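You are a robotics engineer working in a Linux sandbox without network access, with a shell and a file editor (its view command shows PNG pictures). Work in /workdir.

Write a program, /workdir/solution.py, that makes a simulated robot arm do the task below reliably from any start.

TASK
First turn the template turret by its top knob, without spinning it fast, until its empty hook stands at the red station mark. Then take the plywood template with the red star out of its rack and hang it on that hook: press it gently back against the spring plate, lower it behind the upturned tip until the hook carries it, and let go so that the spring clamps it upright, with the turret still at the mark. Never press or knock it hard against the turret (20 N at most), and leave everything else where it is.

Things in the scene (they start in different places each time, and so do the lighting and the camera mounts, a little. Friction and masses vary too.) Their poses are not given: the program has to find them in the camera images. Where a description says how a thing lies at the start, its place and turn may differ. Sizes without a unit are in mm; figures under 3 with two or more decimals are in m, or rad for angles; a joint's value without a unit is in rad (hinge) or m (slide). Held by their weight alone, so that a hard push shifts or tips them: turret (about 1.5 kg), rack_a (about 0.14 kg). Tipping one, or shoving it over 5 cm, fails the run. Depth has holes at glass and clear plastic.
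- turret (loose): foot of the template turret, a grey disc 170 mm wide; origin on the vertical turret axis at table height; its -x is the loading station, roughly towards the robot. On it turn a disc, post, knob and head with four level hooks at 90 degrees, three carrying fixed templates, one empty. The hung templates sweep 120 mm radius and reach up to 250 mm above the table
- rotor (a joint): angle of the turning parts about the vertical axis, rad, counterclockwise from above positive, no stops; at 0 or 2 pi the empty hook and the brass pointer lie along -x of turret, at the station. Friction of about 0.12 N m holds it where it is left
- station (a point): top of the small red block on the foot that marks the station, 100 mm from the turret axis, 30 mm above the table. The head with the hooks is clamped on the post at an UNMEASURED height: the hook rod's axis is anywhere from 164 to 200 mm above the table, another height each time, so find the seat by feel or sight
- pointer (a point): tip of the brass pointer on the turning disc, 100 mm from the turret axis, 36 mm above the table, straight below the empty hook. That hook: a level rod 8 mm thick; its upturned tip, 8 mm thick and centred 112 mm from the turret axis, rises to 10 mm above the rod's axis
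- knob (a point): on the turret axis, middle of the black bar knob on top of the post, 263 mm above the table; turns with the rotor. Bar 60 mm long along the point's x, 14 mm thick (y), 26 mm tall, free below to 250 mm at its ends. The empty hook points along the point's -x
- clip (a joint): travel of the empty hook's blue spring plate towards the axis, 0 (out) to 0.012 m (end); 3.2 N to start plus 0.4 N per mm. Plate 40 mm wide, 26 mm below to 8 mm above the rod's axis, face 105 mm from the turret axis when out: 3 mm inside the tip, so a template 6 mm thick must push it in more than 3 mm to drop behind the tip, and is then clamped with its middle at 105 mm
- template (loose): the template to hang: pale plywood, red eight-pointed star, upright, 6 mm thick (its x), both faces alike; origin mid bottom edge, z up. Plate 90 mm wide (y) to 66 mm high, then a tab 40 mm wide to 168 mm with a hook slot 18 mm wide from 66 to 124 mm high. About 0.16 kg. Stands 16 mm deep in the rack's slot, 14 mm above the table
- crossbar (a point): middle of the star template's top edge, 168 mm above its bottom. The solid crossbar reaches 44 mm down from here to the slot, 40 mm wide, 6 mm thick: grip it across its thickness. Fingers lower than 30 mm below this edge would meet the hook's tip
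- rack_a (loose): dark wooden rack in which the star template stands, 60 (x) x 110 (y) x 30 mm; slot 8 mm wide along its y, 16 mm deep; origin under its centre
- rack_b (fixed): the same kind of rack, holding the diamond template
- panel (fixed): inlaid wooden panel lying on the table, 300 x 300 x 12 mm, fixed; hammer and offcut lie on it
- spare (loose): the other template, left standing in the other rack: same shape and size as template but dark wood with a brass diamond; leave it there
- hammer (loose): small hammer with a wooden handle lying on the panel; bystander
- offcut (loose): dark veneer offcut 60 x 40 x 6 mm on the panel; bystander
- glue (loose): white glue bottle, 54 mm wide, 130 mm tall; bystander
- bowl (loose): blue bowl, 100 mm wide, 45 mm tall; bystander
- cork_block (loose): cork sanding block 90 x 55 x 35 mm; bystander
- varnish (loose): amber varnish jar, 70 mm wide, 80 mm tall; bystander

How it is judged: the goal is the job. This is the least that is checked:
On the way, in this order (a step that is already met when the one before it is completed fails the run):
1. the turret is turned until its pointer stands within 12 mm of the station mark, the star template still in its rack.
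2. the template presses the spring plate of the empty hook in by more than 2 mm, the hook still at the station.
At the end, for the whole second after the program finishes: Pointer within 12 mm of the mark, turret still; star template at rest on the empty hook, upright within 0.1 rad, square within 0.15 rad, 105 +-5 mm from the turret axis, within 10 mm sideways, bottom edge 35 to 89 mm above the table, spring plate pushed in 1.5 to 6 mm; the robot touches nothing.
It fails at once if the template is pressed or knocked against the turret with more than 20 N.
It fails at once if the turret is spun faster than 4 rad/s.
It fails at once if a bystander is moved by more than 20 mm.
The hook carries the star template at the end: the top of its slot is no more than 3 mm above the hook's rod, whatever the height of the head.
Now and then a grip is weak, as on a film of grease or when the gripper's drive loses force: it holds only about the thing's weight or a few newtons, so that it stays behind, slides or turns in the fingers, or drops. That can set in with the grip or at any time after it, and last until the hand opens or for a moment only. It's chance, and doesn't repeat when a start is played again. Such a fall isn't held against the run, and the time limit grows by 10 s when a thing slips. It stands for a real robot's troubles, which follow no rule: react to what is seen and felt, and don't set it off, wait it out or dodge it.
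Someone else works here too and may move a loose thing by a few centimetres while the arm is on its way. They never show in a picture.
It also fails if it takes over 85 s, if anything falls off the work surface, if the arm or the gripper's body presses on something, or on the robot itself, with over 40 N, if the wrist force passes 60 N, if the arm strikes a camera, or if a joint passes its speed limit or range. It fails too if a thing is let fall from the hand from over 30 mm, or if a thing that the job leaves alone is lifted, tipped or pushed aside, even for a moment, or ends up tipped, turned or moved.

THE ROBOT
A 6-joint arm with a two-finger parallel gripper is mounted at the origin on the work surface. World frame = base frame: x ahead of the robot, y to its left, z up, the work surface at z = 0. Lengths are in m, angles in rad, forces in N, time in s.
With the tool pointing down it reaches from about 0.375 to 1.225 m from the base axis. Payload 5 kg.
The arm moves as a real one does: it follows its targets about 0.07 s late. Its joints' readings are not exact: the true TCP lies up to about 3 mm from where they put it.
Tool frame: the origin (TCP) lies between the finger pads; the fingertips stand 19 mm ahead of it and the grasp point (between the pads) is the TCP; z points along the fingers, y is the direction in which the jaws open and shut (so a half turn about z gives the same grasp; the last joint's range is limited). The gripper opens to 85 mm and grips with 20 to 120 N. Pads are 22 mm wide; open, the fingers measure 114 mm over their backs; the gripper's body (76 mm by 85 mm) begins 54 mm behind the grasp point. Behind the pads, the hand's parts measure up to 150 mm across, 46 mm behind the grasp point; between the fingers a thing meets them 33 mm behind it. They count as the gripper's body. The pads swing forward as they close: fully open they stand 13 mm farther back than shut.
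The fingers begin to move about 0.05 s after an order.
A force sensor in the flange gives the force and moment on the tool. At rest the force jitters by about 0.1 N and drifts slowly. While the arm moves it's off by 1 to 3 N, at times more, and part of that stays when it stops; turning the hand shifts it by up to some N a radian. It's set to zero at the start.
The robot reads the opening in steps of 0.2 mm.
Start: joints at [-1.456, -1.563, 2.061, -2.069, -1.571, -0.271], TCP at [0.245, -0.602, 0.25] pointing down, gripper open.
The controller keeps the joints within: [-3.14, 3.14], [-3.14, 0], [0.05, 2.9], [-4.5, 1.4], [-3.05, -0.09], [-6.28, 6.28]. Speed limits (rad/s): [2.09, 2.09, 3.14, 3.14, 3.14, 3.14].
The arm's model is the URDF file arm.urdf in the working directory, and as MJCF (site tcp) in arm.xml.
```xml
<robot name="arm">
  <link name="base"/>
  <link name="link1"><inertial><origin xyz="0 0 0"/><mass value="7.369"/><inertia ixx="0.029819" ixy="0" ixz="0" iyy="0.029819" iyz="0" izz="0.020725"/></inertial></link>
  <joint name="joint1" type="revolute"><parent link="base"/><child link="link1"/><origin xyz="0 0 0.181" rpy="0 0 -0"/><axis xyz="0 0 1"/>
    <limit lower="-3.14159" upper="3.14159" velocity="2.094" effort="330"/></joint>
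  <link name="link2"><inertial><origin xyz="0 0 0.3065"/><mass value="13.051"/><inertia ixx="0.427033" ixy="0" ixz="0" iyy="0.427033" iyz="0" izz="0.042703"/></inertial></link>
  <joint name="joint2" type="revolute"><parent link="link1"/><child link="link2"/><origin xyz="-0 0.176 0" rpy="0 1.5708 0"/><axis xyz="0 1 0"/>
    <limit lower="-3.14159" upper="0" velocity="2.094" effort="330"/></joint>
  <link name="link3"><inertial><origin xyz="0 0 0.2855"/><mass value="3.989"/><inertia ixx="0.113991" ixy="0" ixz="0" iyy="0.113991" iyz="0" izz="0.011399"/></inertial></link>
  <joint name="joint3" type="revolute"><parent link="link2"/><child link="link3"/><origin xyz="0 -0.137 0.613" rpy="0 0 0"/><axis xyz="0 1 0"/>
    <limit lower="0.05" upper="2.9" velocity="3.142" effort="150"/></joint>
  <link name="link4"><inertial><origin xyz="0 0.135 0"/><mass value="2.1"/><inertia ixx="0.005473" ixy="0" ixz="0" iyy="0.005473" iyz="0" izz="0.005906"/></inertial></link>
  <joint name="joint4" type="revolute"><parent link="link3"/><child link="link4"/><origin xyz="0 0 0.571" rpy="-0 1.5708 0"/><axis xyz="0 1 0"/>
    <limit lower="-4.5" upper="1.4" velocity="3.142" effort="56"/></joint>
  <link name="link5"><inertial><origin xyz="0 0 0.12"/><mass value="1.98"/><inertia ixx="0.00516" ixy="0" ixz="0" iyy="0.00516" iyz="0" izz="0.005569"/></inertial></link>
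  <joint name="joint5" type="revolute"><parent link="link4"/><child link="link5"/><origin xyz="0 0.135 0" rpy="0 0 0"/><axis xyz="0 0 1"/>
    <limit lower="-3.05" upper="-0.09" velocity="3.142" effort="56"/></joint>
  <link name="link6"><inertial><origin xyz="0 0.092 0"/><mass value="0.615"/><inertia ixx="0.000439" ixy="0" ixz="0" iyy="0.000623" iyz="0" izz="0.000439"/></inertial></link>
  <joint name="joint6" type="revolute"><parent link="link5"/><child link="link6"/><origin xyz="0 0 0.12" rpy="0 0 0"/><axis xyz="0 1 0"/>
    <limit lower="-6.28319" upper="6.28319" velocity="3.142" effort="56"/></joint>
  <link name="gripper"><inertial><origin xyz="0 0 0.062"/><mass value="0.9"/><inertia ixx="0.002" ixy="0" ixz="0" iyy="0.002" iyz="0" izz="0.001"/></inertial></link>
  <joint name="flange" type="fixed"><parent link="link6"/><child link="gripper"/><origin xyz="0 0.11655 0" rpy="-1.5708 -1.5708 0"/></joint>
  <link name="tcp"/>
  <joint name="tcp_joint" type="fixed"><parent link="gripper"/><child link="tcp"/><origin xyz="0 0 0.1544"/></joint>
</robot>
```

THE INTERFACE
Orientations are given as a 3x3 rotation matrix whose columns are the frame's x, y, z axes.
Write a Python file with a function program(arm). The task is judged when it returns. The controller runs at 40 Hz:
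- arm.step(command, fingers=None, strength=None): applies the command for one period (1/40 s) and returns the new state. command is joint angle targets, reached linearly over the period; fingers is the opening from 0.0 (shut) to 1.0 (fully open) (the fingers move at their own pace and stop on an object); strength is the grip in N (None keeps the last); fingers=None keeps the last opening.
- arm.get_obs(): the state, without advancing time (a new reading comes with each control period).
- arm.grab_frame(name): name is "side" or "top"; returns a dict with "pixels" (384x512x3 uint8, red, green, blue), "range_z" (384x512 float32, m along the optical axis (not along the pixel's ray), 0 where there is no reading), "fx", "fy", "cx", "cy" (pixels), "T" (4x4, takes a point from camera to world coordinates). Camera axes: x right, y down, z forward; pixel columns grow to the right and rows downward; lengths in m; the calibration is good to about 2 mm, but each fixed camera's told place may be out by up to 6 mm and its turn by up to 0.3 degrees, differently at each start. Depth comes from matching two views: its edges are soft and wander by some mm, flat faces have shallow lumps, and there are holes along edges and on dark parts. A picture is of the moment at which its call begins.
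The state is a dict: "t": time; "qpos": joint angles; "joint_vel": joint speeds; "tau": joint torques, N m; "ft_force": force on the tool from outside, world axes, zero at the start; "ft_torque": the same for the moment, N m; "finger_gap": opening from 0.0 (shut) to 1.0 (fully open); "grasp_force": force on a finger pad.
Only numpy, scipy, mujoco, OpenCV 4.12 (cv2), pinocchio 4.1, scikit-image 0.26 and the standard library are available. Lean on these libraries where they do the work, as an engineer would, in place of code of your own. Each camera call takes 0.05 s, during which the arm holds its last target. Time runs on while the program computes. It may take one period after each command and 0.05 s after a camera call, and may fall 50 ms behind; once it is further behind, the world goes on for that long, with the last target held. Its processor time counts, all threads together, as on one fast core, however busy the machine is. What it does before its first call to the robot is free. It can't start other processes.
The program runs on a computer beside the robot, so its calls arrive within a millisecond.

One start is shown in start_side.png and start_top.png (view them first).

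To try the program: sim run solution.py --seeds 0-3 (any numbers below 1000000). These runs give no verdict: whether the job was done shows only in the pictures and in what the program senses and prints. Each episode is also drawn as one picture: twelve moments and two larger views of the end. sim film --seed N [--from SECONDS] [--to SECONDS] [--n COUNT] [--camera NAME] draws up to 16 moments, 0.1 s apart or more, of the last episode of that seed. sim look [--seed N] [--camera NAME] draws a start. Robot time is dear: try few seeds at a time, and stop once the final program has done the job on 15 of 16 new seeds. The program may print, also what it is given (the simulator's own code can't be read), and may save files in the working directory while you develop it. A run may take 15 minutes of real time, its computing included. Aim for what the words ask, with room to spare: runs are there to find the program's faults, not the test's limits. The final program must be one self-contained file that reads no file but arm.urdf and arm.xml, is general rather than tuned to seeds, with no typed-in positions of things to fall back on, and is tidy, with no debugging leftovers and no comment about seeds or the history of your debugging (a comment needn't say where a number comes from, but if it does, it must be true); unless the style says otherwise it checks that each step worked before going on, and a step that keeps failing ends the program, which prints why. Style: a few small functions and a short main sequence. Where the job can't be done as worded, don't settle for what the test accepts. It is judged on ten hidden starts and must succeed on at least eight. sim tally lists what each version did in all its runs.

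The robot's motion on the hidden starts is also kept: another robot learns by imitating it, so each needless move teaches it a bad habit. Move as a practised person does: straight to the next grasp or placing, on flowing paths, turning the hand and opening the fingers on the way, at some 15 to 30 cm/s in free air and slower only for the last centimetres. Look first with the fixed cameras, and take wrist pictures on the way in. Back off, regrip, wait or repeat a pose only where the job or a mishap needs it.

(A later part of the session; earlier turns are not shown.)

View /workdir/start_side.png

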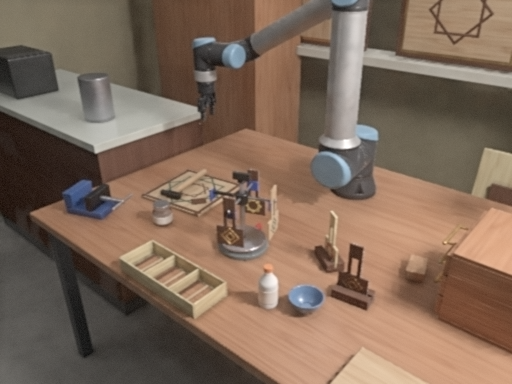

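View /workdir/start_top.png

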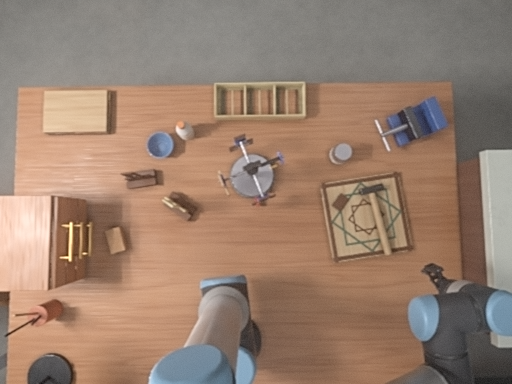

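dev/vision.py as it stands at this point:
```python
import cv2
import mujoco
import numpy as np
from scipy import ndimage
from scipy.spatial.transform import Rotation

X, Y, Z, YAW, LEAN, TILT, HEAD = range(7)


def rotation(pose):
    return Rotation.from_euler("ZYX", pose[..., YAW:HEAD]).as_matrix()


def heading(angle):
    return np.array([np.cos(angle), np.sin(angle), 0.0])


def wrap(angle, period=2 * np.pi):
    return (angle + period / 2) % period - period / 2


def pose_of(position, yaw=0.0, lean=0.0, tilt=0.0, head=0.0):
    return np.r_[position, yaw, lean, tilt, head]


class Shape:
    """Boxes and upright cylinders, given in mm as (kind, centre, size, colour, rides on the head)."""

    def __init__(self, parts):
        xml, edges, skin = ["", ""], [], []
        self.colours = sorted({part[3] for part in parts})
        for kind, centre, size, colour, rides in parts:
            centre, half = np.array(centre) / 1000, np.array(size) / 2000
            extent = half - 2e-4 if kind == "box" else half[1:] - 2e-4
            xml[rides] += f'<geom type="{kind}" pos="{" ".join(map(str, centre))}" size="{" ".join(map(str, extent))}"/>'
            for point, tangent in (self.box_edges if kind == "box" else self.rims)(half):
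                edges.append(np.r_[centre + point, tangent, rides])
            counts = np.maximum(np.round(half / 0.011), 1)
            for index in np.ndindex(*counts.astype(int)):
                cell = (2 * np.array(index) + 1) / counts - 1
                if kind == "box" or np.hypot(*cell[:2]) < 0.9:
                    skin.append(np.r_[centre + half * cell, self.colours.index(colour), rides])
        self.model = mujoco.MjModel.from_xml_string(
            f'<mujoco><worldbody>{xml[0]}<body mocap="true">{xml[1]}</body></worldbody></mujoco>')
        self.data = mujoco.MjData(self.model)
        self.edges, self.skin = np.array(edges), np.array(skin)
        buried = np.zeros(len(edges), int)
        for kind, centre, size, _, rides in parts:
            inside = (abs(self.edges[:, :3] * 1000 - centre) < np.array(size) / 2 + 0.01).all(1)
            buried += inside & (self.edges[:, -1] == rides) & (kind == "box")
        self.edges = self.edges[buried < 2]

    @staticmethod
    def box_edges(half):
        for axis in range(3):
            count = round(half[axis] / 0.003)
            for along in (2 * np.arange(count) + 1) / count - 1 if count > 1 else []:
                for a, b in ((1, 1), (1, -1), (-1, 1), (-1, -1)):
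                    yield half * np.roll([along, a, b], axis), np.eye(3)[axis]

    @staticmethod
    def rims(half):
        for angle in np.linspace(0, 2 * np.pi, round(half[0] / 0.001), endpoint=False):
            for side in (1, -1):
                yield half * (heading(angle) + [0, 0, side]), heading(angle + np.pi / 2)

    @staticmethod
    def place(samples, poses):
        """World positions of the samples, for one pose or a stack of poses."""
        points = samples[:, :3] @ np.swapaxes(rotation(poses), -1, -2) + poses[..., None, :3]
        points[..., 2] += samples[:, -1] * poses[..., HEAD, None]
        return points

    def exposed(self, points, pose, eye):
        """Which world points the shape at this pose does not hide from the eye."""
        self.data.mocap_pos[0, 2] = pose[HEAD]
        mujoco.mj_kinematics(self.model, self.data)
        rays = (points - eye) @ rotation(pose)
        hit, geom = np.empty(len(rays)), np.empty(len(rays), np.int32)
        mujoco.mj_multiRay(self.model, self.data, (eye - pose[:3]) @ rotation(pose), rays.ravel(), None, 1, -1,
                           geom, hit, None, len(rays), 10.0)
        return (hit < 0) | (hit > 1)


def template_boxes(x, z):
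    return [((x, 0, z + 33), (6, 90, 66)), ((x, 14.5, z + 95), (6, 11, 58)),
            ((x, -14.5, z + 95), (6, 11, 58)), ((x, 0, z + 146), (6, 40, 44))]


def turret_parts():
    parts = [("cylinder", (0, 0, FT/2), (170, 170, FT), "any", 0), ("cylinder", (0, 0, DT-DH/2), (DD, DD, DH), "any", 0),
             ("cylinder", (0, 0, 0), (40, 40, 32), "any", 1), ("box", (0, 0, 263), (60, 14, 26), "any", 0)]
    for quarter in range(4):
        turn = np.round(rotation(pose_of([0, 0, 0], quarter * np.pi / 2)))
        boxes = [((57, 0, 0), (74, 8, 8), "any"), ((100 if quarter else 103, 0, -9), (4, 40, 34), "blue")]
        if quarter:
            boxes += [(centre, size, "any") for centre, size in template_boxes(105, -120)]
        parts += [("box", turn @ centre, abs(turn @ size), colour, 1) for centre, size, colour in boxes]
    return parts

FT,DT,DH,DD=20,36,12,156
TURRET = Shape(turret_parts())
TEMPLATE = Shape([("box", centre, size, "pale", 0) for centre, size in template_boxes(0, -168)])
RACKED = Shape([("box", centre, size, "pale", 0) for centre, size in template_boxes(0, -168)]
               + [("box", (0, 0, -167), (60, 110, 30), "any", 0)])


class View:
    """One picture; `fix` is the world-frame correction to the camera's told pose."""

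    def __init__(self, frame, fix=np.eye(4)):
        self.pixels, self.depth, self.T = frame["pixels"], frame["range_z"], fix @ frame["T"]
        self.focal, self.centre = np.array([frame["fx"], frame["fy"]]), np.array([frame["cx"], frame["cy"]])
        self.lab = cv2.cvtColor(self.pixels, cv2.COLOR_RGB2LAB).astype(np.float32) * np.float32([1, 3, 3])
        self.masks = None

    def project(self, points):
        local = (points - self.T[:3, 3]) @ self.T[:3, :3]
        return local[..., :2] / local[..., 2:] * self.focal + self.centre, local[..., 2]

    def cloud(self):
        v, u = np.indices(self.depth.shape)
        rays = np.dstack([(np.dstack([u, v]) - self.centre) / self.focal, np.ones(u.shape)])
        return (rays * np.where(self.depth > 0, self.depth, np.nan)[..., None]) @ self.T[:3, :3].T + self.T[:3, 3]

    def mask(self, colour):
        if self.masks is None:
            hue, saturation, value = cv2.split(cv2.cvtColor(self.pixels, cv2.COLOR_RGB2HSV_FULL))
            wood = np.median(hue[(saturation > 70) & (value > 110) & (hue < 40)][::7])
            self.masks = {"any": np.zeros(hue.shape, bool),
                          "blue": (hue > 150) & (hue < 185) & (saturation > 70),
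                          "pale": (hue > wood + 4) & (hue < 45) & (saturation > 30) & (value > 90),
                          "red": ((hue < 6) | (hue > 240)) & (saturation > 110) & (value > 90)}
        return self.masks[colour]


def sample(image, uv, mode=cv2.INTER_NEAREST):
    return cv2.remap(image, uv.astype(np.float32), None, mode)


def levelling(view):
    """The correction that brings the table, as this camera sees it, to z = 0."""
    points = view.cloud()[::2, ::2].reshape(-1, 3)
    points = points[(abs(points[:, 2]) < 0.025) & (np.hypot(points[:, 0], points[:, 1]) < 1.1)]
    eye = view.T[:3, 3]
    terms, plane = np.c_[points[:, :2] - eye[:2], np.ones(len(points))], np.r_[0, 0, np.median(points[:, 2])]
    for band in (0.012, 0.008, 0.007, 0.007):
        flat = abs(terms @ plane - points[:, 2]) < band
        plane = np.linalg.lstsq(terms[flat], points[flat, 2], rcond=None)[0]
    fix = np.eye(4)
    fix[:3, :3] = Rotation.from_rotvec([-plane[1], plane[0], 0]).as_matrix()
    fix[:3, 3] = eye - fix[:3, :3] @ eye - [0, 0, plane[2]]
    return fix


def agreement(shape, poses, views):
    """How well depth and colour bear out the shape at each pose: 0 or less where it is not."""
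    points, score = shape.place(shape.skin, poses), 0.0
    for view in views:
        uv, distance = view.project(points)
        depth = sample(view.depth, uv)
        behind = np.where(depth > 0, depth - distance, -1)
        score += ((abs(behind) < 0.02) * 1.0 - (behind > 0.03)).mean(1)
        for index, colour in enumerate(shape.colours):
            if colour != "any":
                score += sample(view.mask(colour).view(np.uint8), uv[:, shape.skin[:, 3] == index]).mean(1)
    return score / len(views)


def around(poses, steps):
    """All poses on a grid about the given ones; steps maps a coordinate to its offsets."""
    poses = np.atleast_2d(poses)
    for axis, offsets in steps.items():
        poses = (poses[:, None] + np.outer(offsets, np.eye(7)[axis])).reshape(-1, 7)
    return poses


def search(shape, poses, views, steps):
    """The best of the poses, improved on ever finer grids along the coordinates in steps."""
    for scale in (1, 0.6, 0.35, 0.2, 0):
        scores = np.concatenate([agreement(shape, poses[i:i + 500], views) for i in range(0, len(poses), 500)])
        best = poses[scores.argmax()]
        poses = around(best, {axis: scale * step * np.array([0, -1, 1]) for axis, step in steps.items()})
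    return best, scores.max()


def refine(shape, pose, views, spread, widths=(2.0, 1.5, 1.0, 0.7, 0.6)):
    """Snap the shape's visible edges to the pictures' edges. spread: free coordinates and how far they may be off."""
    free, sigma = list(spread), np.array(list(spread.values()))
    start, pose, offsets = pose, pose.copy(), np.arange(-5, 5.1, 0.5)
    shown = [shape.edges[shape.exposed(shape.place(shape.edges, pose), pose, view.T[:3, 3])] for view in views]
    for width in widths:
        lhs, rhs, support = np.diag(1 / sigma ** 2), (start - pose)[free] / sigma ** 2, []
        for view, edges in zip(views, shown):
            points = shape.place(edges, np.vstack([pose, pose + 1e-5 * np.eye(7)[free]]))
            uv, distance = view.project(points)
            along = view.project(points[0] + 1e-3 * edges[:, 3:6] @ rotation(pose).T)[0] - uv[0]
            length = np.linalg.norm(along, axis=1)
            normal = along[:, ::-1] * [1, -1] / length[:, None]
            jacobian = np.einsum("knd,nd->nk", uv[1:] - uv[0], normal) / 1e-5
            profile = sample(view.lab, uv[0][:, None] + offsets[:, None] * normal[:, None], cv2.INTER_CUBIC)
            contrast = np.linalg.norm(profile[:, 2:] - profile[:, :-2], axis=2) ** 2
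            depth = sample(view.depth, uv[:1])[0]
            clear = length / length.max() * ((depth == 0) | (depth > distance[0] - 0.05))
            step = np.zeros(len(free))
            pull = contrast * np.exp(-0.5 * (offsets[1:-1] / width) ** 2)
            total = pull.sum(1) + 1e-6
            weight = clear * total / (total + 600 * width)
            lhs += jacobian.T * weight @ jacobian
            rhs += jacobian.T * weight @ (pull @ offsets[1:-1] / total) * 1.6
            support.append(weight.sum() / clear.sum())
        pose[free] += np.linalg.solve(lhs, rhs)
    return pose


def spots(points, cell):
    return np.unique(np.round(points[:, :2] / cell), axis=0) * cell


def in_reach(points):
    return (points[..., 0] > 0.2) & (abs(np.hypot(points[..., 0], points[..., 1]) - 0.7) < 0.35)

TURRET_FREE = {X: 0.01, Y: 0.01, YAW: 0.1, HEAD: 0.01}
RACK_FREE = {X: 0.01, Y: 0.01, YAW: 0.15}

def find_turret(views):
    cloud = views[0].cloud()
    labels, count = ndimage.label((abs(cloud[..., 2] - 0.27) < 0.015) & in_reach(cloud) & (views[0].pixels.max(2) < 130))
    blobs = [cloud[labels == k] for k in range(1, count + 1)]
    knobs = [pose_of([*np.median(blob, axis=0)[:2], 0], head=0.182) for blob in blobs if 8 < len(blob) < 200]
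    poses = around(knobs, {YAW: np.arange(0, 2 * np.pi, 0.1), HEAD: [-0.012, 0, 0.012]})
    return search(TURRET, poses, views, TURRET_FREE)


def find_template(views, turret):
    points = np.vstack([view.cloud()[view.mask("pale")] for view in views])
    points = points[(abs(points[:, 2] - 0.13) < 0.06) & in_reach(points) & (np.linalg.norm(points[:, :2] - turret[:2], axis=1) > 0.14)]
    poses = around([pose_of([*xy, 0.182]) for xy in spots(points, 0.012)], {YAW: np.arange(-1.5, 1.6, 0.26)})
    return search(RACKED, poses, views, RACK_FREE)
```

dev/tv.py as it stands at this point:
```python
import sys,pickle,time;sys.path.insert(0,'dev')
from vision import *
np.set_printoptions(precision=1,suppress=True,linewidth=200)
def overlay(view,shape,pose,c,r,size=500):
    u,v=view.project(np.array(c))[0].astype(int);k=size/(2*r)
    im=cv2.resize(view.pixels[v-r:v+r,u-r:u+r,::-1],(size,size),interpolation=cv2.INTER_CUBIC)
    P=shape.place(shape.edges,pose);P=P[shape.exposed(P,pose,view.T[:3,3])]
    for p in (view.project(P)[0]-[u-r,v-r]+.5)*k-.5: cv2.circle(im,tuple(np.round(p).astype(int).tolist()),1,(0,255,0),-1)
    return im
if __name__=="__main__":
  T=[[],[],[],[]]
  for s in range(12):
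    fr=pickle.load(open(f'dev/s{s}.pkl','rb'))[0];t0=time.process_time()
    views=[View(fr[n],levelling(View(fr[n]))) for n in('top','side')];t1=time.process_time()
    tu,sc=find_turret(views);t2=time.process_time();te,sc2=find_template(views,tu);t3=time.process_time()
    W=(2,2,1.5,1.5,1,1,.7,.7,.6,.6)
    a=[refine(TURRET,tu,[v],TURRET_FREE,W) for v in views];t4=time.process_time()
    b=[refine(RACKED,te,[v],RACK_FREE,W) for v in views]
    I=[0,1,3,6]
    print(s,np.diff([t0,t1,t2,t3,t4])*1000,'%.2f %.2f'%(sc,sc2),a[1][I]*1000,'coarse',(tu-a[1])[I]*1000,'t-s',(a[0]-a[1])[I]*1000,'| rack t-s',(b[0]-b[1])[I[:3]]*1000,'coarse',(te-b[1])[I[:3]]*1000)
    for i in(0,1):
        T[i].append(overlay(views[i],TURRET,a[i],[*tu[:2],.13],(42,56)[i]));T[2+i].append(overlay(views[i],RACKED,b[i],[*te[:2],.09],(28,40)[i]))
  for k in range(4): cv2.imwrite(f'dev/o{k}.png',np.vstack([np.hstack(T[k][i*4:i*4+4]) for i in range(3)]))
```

```bash
cd /workdir; python - <<'E'
s=open('dev/vision.py').read()
a=s.index('class Shape'); b=s.index('class View')
s=s[:a]+'''def box_edges(half):
    for axis in range(3):
        count = round(half[axis] / 0.003)
        for along in (2 * np.arange(count) + 1) / count - 1 if count > 1 else []:
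            for a, b in ((1, 1), (1, -1), (-1, 1), (-1, -1)):
                yield half * np.roll([along, a, b], axis), np.eye(3)[axis]


def disc_edges(half):
    for angle in np.linspace(0, 2 * np.pi, round(half[0] / 0.001), endpoint=False):
        for side in (1, -1):
            yield half * (heading(angle) + [0, 0, side]), heading(angle + np.pi / 2)


def filling(kind, half):
    counts = np.maximum(np.round(half / 0.011), 1)
    cells = (2 * np.array(list(np.ndindex(*counts.astype(int)))) + 1) / counts - 1
    return half * cells[(np.hypot(cells[:, 0], cells[:, 1]) < 0.9) | (kind != "cylinder")]


class Shape:
    """A thing with one joint, built of parts (kind, centre in mm, size in mm, colour, moves with the joint).

    A part is a "box", an upright "cylinder" or "air", which is a box known to be empty. The joint
    lifts its parts, or with a hinge height leans them about y. Each row of `edges` and `filling`
    starts with a point and its motion per unit of the joint; then comes the tangent or the colour."""

    def __init__(self, parts, hinge=None):
        xml, edges, self.filling = ["", ""], [], {}
        for kind, centre, size, colour, moves in parts:
            centre, half = np.array(centre) / 1000, np.array(size) / 2000

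            def row(point):
                motion = [0, 0, 1] if hinge is None else np.cross([0, 1, 0], point - [0, 0, hinge])
                return np.r_[point, np.multiply(motion, moves)]
            self.filling.setdefault(colour, []).extend(row(centre + point) for point in filling(kind, half))
            if kind != "air":
                extent, outline = (half, box_edges) if kind == "box" else (half[1:], disc_edges)
                xml[moves] += '<geom type="%s" pos="%f %f %f" size="%s"/>' % (kind, *centre, " ".join(map(str, extent - 2e-4)))
                edges += [np.r_[row(centre + point), tangent, moves] for point, tangent in outline(half)]
        joint = 'type="slide"' if hinge is None else f'axis="0 1 0" pos="0 0 {hinge}"'
        self.model = mujoco.MjModel.from_xml_string(
            f'<mujoco><worldbody>{xml[0]}<body><joint {joint}/>{xml[1]}</body></worldbody></mujoco>')
        self.data = mujoco.MjData(self.model)
        self.filling = {colour: np.array(rows) for colour, rows in self.filling.items()}
        edges = np.array(edges)
        owners = sum((abs(edges[:, :3] * 1000 - centre) < np.array(size) / 2 + 0.01).all(1) & (edges[:, -1] == moves)
                     for kind, centre, size, _, moves in parts if kind == "box")
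        self.edges = edges[owners < 2]

    def exposed(self, points, pose, eye):
        """Which world points the shape at this pose does not hide from the eye."""
        self.data.qpos[0] = pose[JOINT]
        mujoco.mj_kinematics(self.model, self.data)
        rays = (points - eye) @ rotation(pose)
        hit, geom = np.empty(len(rays)), np.empty(len(rays), np.int32)
        mujoco.mj_multiRay(self.model, self.data, (eye - pose[:3]) @ rotation(pose), rays.ravel(), None, 1, -1,
                           geom, hit, None, len(rays), 10.0)
        return (hit < 0) | (hit > 1)


def place(rows, poses):
    """World positions of a shape's sample rows, for one pose or a stack of poses."""
    local = rows[:, :3] + rows[:, 3:6] * poses[..., JOINT, None, None]
    return local @ np.swapaxes(rotation(poses), -1, -2) + poses[..., None, :3]


def template_parts(x, bottom, colour):
    boxes = [((0, 33), (90, 66)), ((14.5, 95), (11, 58)), ((-14.5, 95), (11, 58)), ((0, 146), (40, 44))]
    return [("box", (x, y, bottom + z), (6, *size), colour, 1) for (y, z), size in boxes]


def turret_parts():
    """x points along the empty hook; the joint is the height of the hooks' rods."""
    parts = [("cylinder", (0, 0, FT/2), (170, 170, FT), "any", 0), ("cylinder", (0, 0, DT-DH/2), (DD, DD, DH), "any", 0),
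             ("cylinder", (0, 0, 0), (40, 40, 32), "any", 1), ("box", (0, 0, 263), (60, 14, 26), "any", 0),
             ("air", (105, 0, -85), (6, 70, 50), "air", 1)]
    for quarter in range(4):
        turn = np.round(rotation(pose_of([0, 0, 0], quarter * np.pi / 2)))
        hook = [("box", (57, 0, 0), (74, 8, 8), "any", 1), ("box", (100 if quarter else 103, 0, -9), (4, 40, 34), "blue", 1)]
        hook += template_parts(105, -120, "any") if quarter else []
        parts += [(kind, turn @ centre, abs(turn @ size), *rest) for kind, centre, size, *rest in hook]
    return parts

FT,DT,DH,DD=20,36,12,156
TURRET = Shape(turret_parts())
TEMPLATE = Shape(template_parts(0, -168, "pale"))
RACKED = Shape(template_parts(0, 14, "pale") + [("box", (0, 0, 15), (60, 110, 30), "any", 0)]
               + [("air", (0, y, 150), (6, 10, 70), "air", 1) for y in (-60, 60)], hinge=0.022)


'''+s[b:]
a=s.index('def agreement'); b=s.index('def around')
s=s[:a]+'''def agreement(shape, poses, views):
    """How well depth and colour bear out the shape at each pose."""
    score = 0.0
    for colour, rows in shape.filling.items():
        points = place(rows, poses)
        for view in views:
            uv, distance = view.project(points)
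            depth = sample(view.depth, uv)
            behind = np.where(depth > 0, depth - distance, -1)
            there = (abs(behind) < 0.02).mean(1) - (behind > 0.03).mean(1)
            if colour == "air":
                score += 0.3 * (behind > 0.03).mean(1) - 0.3 * (abs(behind) < 0.03).mean(1)
            elif colour == "any":
                score += there
            else:
                score += 0.5 * there + sample(view.mask(colour).view(np.uint8), uv).mean(1)
    return score / len(views)


'''+s[b:]
a=s.index('def refine'); b=s.index('def spots')
s=s[:a]+'''def refine(shape, pose, views, spread, widths=(2.5, 2.0, 1.5, 1.2, 1.0, 0.7, 0.6, 0.6)):
    """Snap the shape's visible edges to the pictures' edges; returns the pose and the share of edges found.

    spread names the free coordinates and how far each may be off."""
    free, sigma = list(spread), np.array(list(spread.values()))
    start, pose = pose, pose.copy()
    shown = [shape.edges[shape.exposed(place(shape.edges, pose), pose, view.T[:3, 3])] for view in views]
    for width in widths:
        lhs, rhs, found = np.diag(1 / sigma ** 2), (start - pose)[free] / sigma ** 2, []
        offsets = 0.5 * np.arange(-round(4 * width) - 2, round(4 * width) + 3)
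        for view, edges in zip(views, shown):
            points = place(edges, np.vstack([pose, pose + 1e-5 * np.eye(7)[free]]))
            uv, distance = view.project(points)
            along = view.project(points[0] + 1e-3 * edges[:, 6:9] @ rotation(pose).T)[0] - uv[0]
            length = np.linalg.norm(along, axis=1)
            normal = along[:, ::-1] * [1, -1] / length[:, None]
            jacobian = np.einsum("knd,nd->nk", uv[1:] - uv[0], normal) / 1e-5
            profile = sample(view.light, uv[0][:, None] + offsets[:, None] * normal[:, None], cv2.INTER_CUBIC)
            change = profile[:, 2:] - profile[:, :-2]
            pull = np.einsum("nkc,nkc->nk", change, change) * np.exp(-0.5 * (offsets[1:-1] / width) ** 2)
            total = pull.sum(1) + 1e-9
            depth = sample(view.depth, uv[:1])[0]
            clear = length / length.max() * ((depth == 0) | (depth > distance[0] - 0.05))
            weight = clear * total / (total + KK * width * (profile[..., 0].mean(1) + 0.1) ** 2)
            miss = pull @ offsets[1:-1] / total
            lhs += jacobian.T * weight @ jacobian
            rhs += jacobian.T * weight @ miss * 1.6
            found.append(weight @ np.exp(-(miss / 0.4) ** 2) / (clear.sum() + 1e-9))
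        pose[free] += np.linalg.solve(lhs, rhs)
    return pose, np.mean(found)

KK=0.03
GAM=2.2
'''+s[b:]
s=s.replace("HEAD","JOINT").replace("head=","joint=").replace("tilt, head]","tilt, joint]")
s=s.replace("""self.lab = cv2.cvtColor(self.pixels, cv2.COLOR_RGB2LAB).astype(np.float32) * np.float32([1, 3, 3])""",
"""linear = cv2.LUT(self.pixels, np.linspace(0, 1, 256, dtype=np.float32) ** GAM)
        self.light = cv2.transform(linear, np.float32([[0.3, 0.5, 0.2], [-1.0, 1.8, 0], [0, -0.7, 1.0]]))""")
s=s.replace("RACK_FREE = {X: 0.01, Y: 0.01, YAW: 0.15}","RACK_FREE = {X: 0.01, Y: 0.01, YAW: 0.15, JOINT: 0.05}")
s=s.replace("pose_of([*xy, 0.182])","pose_of([*xy, 0])")
open('dev/vision.py','w').write(s)
s=open('dev/tv.py').read()
s=s.replace("shape.place","place")
s=s.replace("""    W=(2,2,1.5,1.5,1,1,.7,.7,.6,.6)
    a=[refine(TURRET,tu,[v],TURRET_FREE,W) for v in views];t4=time.process_time()
    b=[refine(RACKED,te,[v],RACK_FREE,W) for v in views]""","""    a,fa=zip(*[refine(TURRET,tu,[v],TURRET_FREE) for v in views]);t4=time.process_time()
    b,fb=zip(*[refine(RACKED,te,[v],RACK_FREE) for v in views])
    q=around(tu,{YAW:np.arange(4)*np.pi/2})
    print('    found',np.array(fa+fb)*100,'quarters',agreement(TURRET,q,views)*100,np.array([refine(TURRET,p,views,TURRET_FREE)[1] for p in q])*100,'lean',b[0][6].round(3),b[1][6].round(3))""")
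open('dev/tv.py','w').write(s)
E
python dev/tv.py
```

View /workdir/dev/o3.png

View /workdir/dev/o0.png

```text
    found [59.5 59.4 65.3 65.4] quarters [117.3  73.1  72.5  50.5] [59.7 54.5 57.4 54.2] lean 0.013 -0.052
0 [39.1 52.7 36.1 21.9] 1.17 1.46 [ 638.4  -78.4 1415.2  165.6] coarse [ 7.8  6.5 -0.2  2.4] t-s [ 8.7  7.2 -2.7  0. ] | rack t-s [  5.    5.1 -14.8] coarse [  10.5    7.  -116.2]
    found [60.6 59.3 64.  58. ] quarters [86.6 16.7 32.7 28.3] [55.9 49.8 52.8 52.7] lean 0.007 -0.0
1 [39.2 39.6 36.8 26.9] 0.87 2.08 [ 535.   -89.2 5682.7  178.7] coarse [-4.8  1.7 -2.7  3.3] t-s [ -2.3   2.3 -19.3  -3. ] | rack t-s [-5.   1.6 -6.1] coarse [ -3.5  -3.5 -84.1]
    found [64.6 55.1 40.  37.8] quarters [88.8 21.1 27.7 29.2] [49.4 46.1 46.9 47.3] lean -0.079 -0.018
2 [30.  48.5 41.2 23.6] 0.89 1.42 [608.7 -66.7 216.4 175.7] coarse [ -5.3   3.3 -41.4  -1.7] t-s [ -6.2   7.2 -37.4  -1.2] | rack t-s [  13.6   -3.6 -191.6] coarse [  5.  -12.6 -89.5]
    found [59.7 57.2 41.4 54. ] quarters [90.7 32.4 43.  60.6] [52.6 49.1 49.5 50. ] lean -0.142 -0.033
3 [39.7 46.9 32.6 26.4] 0.91 1.26 [ 557.  -136.1 4591.1  176.8] coarse [6.6 3.  8.9 3.2] t-s [  6.7   1.5 -25.2   0.1] | rack t-s [  9.8 -16.2 167.6] coarse [  2.1  -7.6 -91.9]
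    found [57.5 62.1 31.9 69.9] quarters [99.2 55.3 51.2 52.4] [54.5 51.1 50.6 52. ] lean -0.237 -0.029
4 [38.5 53.4 34.1 26.3] 0.99 1.53 [ 681.8 -116.9 4264.8  180.2] coarse [ 3.7  4.  15.2  1.8] t-s [  2.9   8.9 -15.4  -4.3] | rack t-s [ 32.1  16.9 -69.6] coarse [ 14.4   5.5 -18.2]
    found [66.2 53.6 62.6 56.1] quarters [109.7  60.8  63.6  57.1] [58.9 51.9 54.2 53.5] lean -0.012 -0.06
5 [43.2 50.9 34.9 25.3] 1.10 1.44 [602.4 -56.2 169.9 188.9] coarse [ 1.5  1.8 30.1 -0.9] t-s [  1.3   5.1 -10.3   1.9] | rack t-s [-1.8 -2.8 10.7] coarse [  4.6   5.3 -46.6]
    found [57.1 60.7 35.6 33.2] quarters [112.7  56.5  37.1  44.9] [59.6 54.  56.9 53.5] lean 0.01 0.05
6 [31.7 52.3 31.4 24.8] 1.13 0.94 [ 673.6 -147.7 1937.7  180.8] coarse [ 7.5 10.2  7.3  9.7] t-s [ 8.4  6.5 20.   5.7] | rack t-s [  8.1   6.8 817.4] coarse [  4.2  -3.3 177.6]
    found [63.9 57.1 40.2 32.7] quarters [86.3  9.1 34.9 22.9] [53.3 48.8 51.1 50. ] lean 0.004 -0.075
7 [37.5 48.2 34.8 25. ] 0.86 1.60 [ 642.3  -70.6 5259.3  185.4] coarse [  2.1  12.9 -24.3   5.1] t-s [ 3.1 13.1  4.5  4.6] | rack t-s [15.3  0.4 65.4] coarse [ 18.1   3.5 150.4]
    found [61.9 55.6 43.3 65.3] quarters [97.3 52.1 50.9 23.9] [59.6 53.9 56.1 53.3] lean -0.076 0.018
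8 [36.9 39.4 38.3 27.1] 0.97 1.47 [ 594.2 -171.4 1661.6  176.5] coarse [-1.3 -0.7  3.4  5.5] t-s [ 0.5 -0.  -7.4  2.4] | rack t-s [  11.3   -5.1 -280.6] coarse [   4.1   -4.1 -230.1]
    found [62.9 57.  70.9 52.8] quarters [84.7 23.  35.5 28. ] [50.6 47.3 47.5 47.7] lean 0.002 -0.024
9 [43.8 48.3 34.5 27. ] 0.85 1.34 [ 640.2 -197.  1005.7  198.1] coarse [ -0.7   8.4 -20.7   3.4] t-s [ 2.2 11.6 -6.3  1.9] | rack t-s [ 7.8 10.  32.4] coarse [  5.4   4.1 -18.3]
    found [61.6 56.1 49.6 66.2] quarters [71.8 13.9 13.6 34.3] [47.9 44.9 45.7 44.4] lean -0.056 -0.036
10 [36.3 37.9 35.3 28.9] 0.72 1.38 [ 710.   -35.  4543.9  196.1] coarse [-1.1  7.4 -8.9 -8.6] t-s [ -5.5   8.9 -22.    0.7] | rack t-s [  -4.     9.6 -249.8] coarse [  -2.6    6.4 -167.2]
    found [61.  53.4 44.7 39.4] quarters [83.4 18.9 38.  31.1] [52.1 49.  49.3 47.9] lean 0.088 -0.038
11 [44.9 54.8 38.1 29.7] 0.83 1.81 [ 597.9  -62.3 6111.4  169. ] coarse [-3.4 -4.   8.6 -1.5] t-s [  0.6  -5.7  -8.9 -10. ] | rack t-s [16.9  6.6 43.8] coarse [  9.    4.7 185. ]
```

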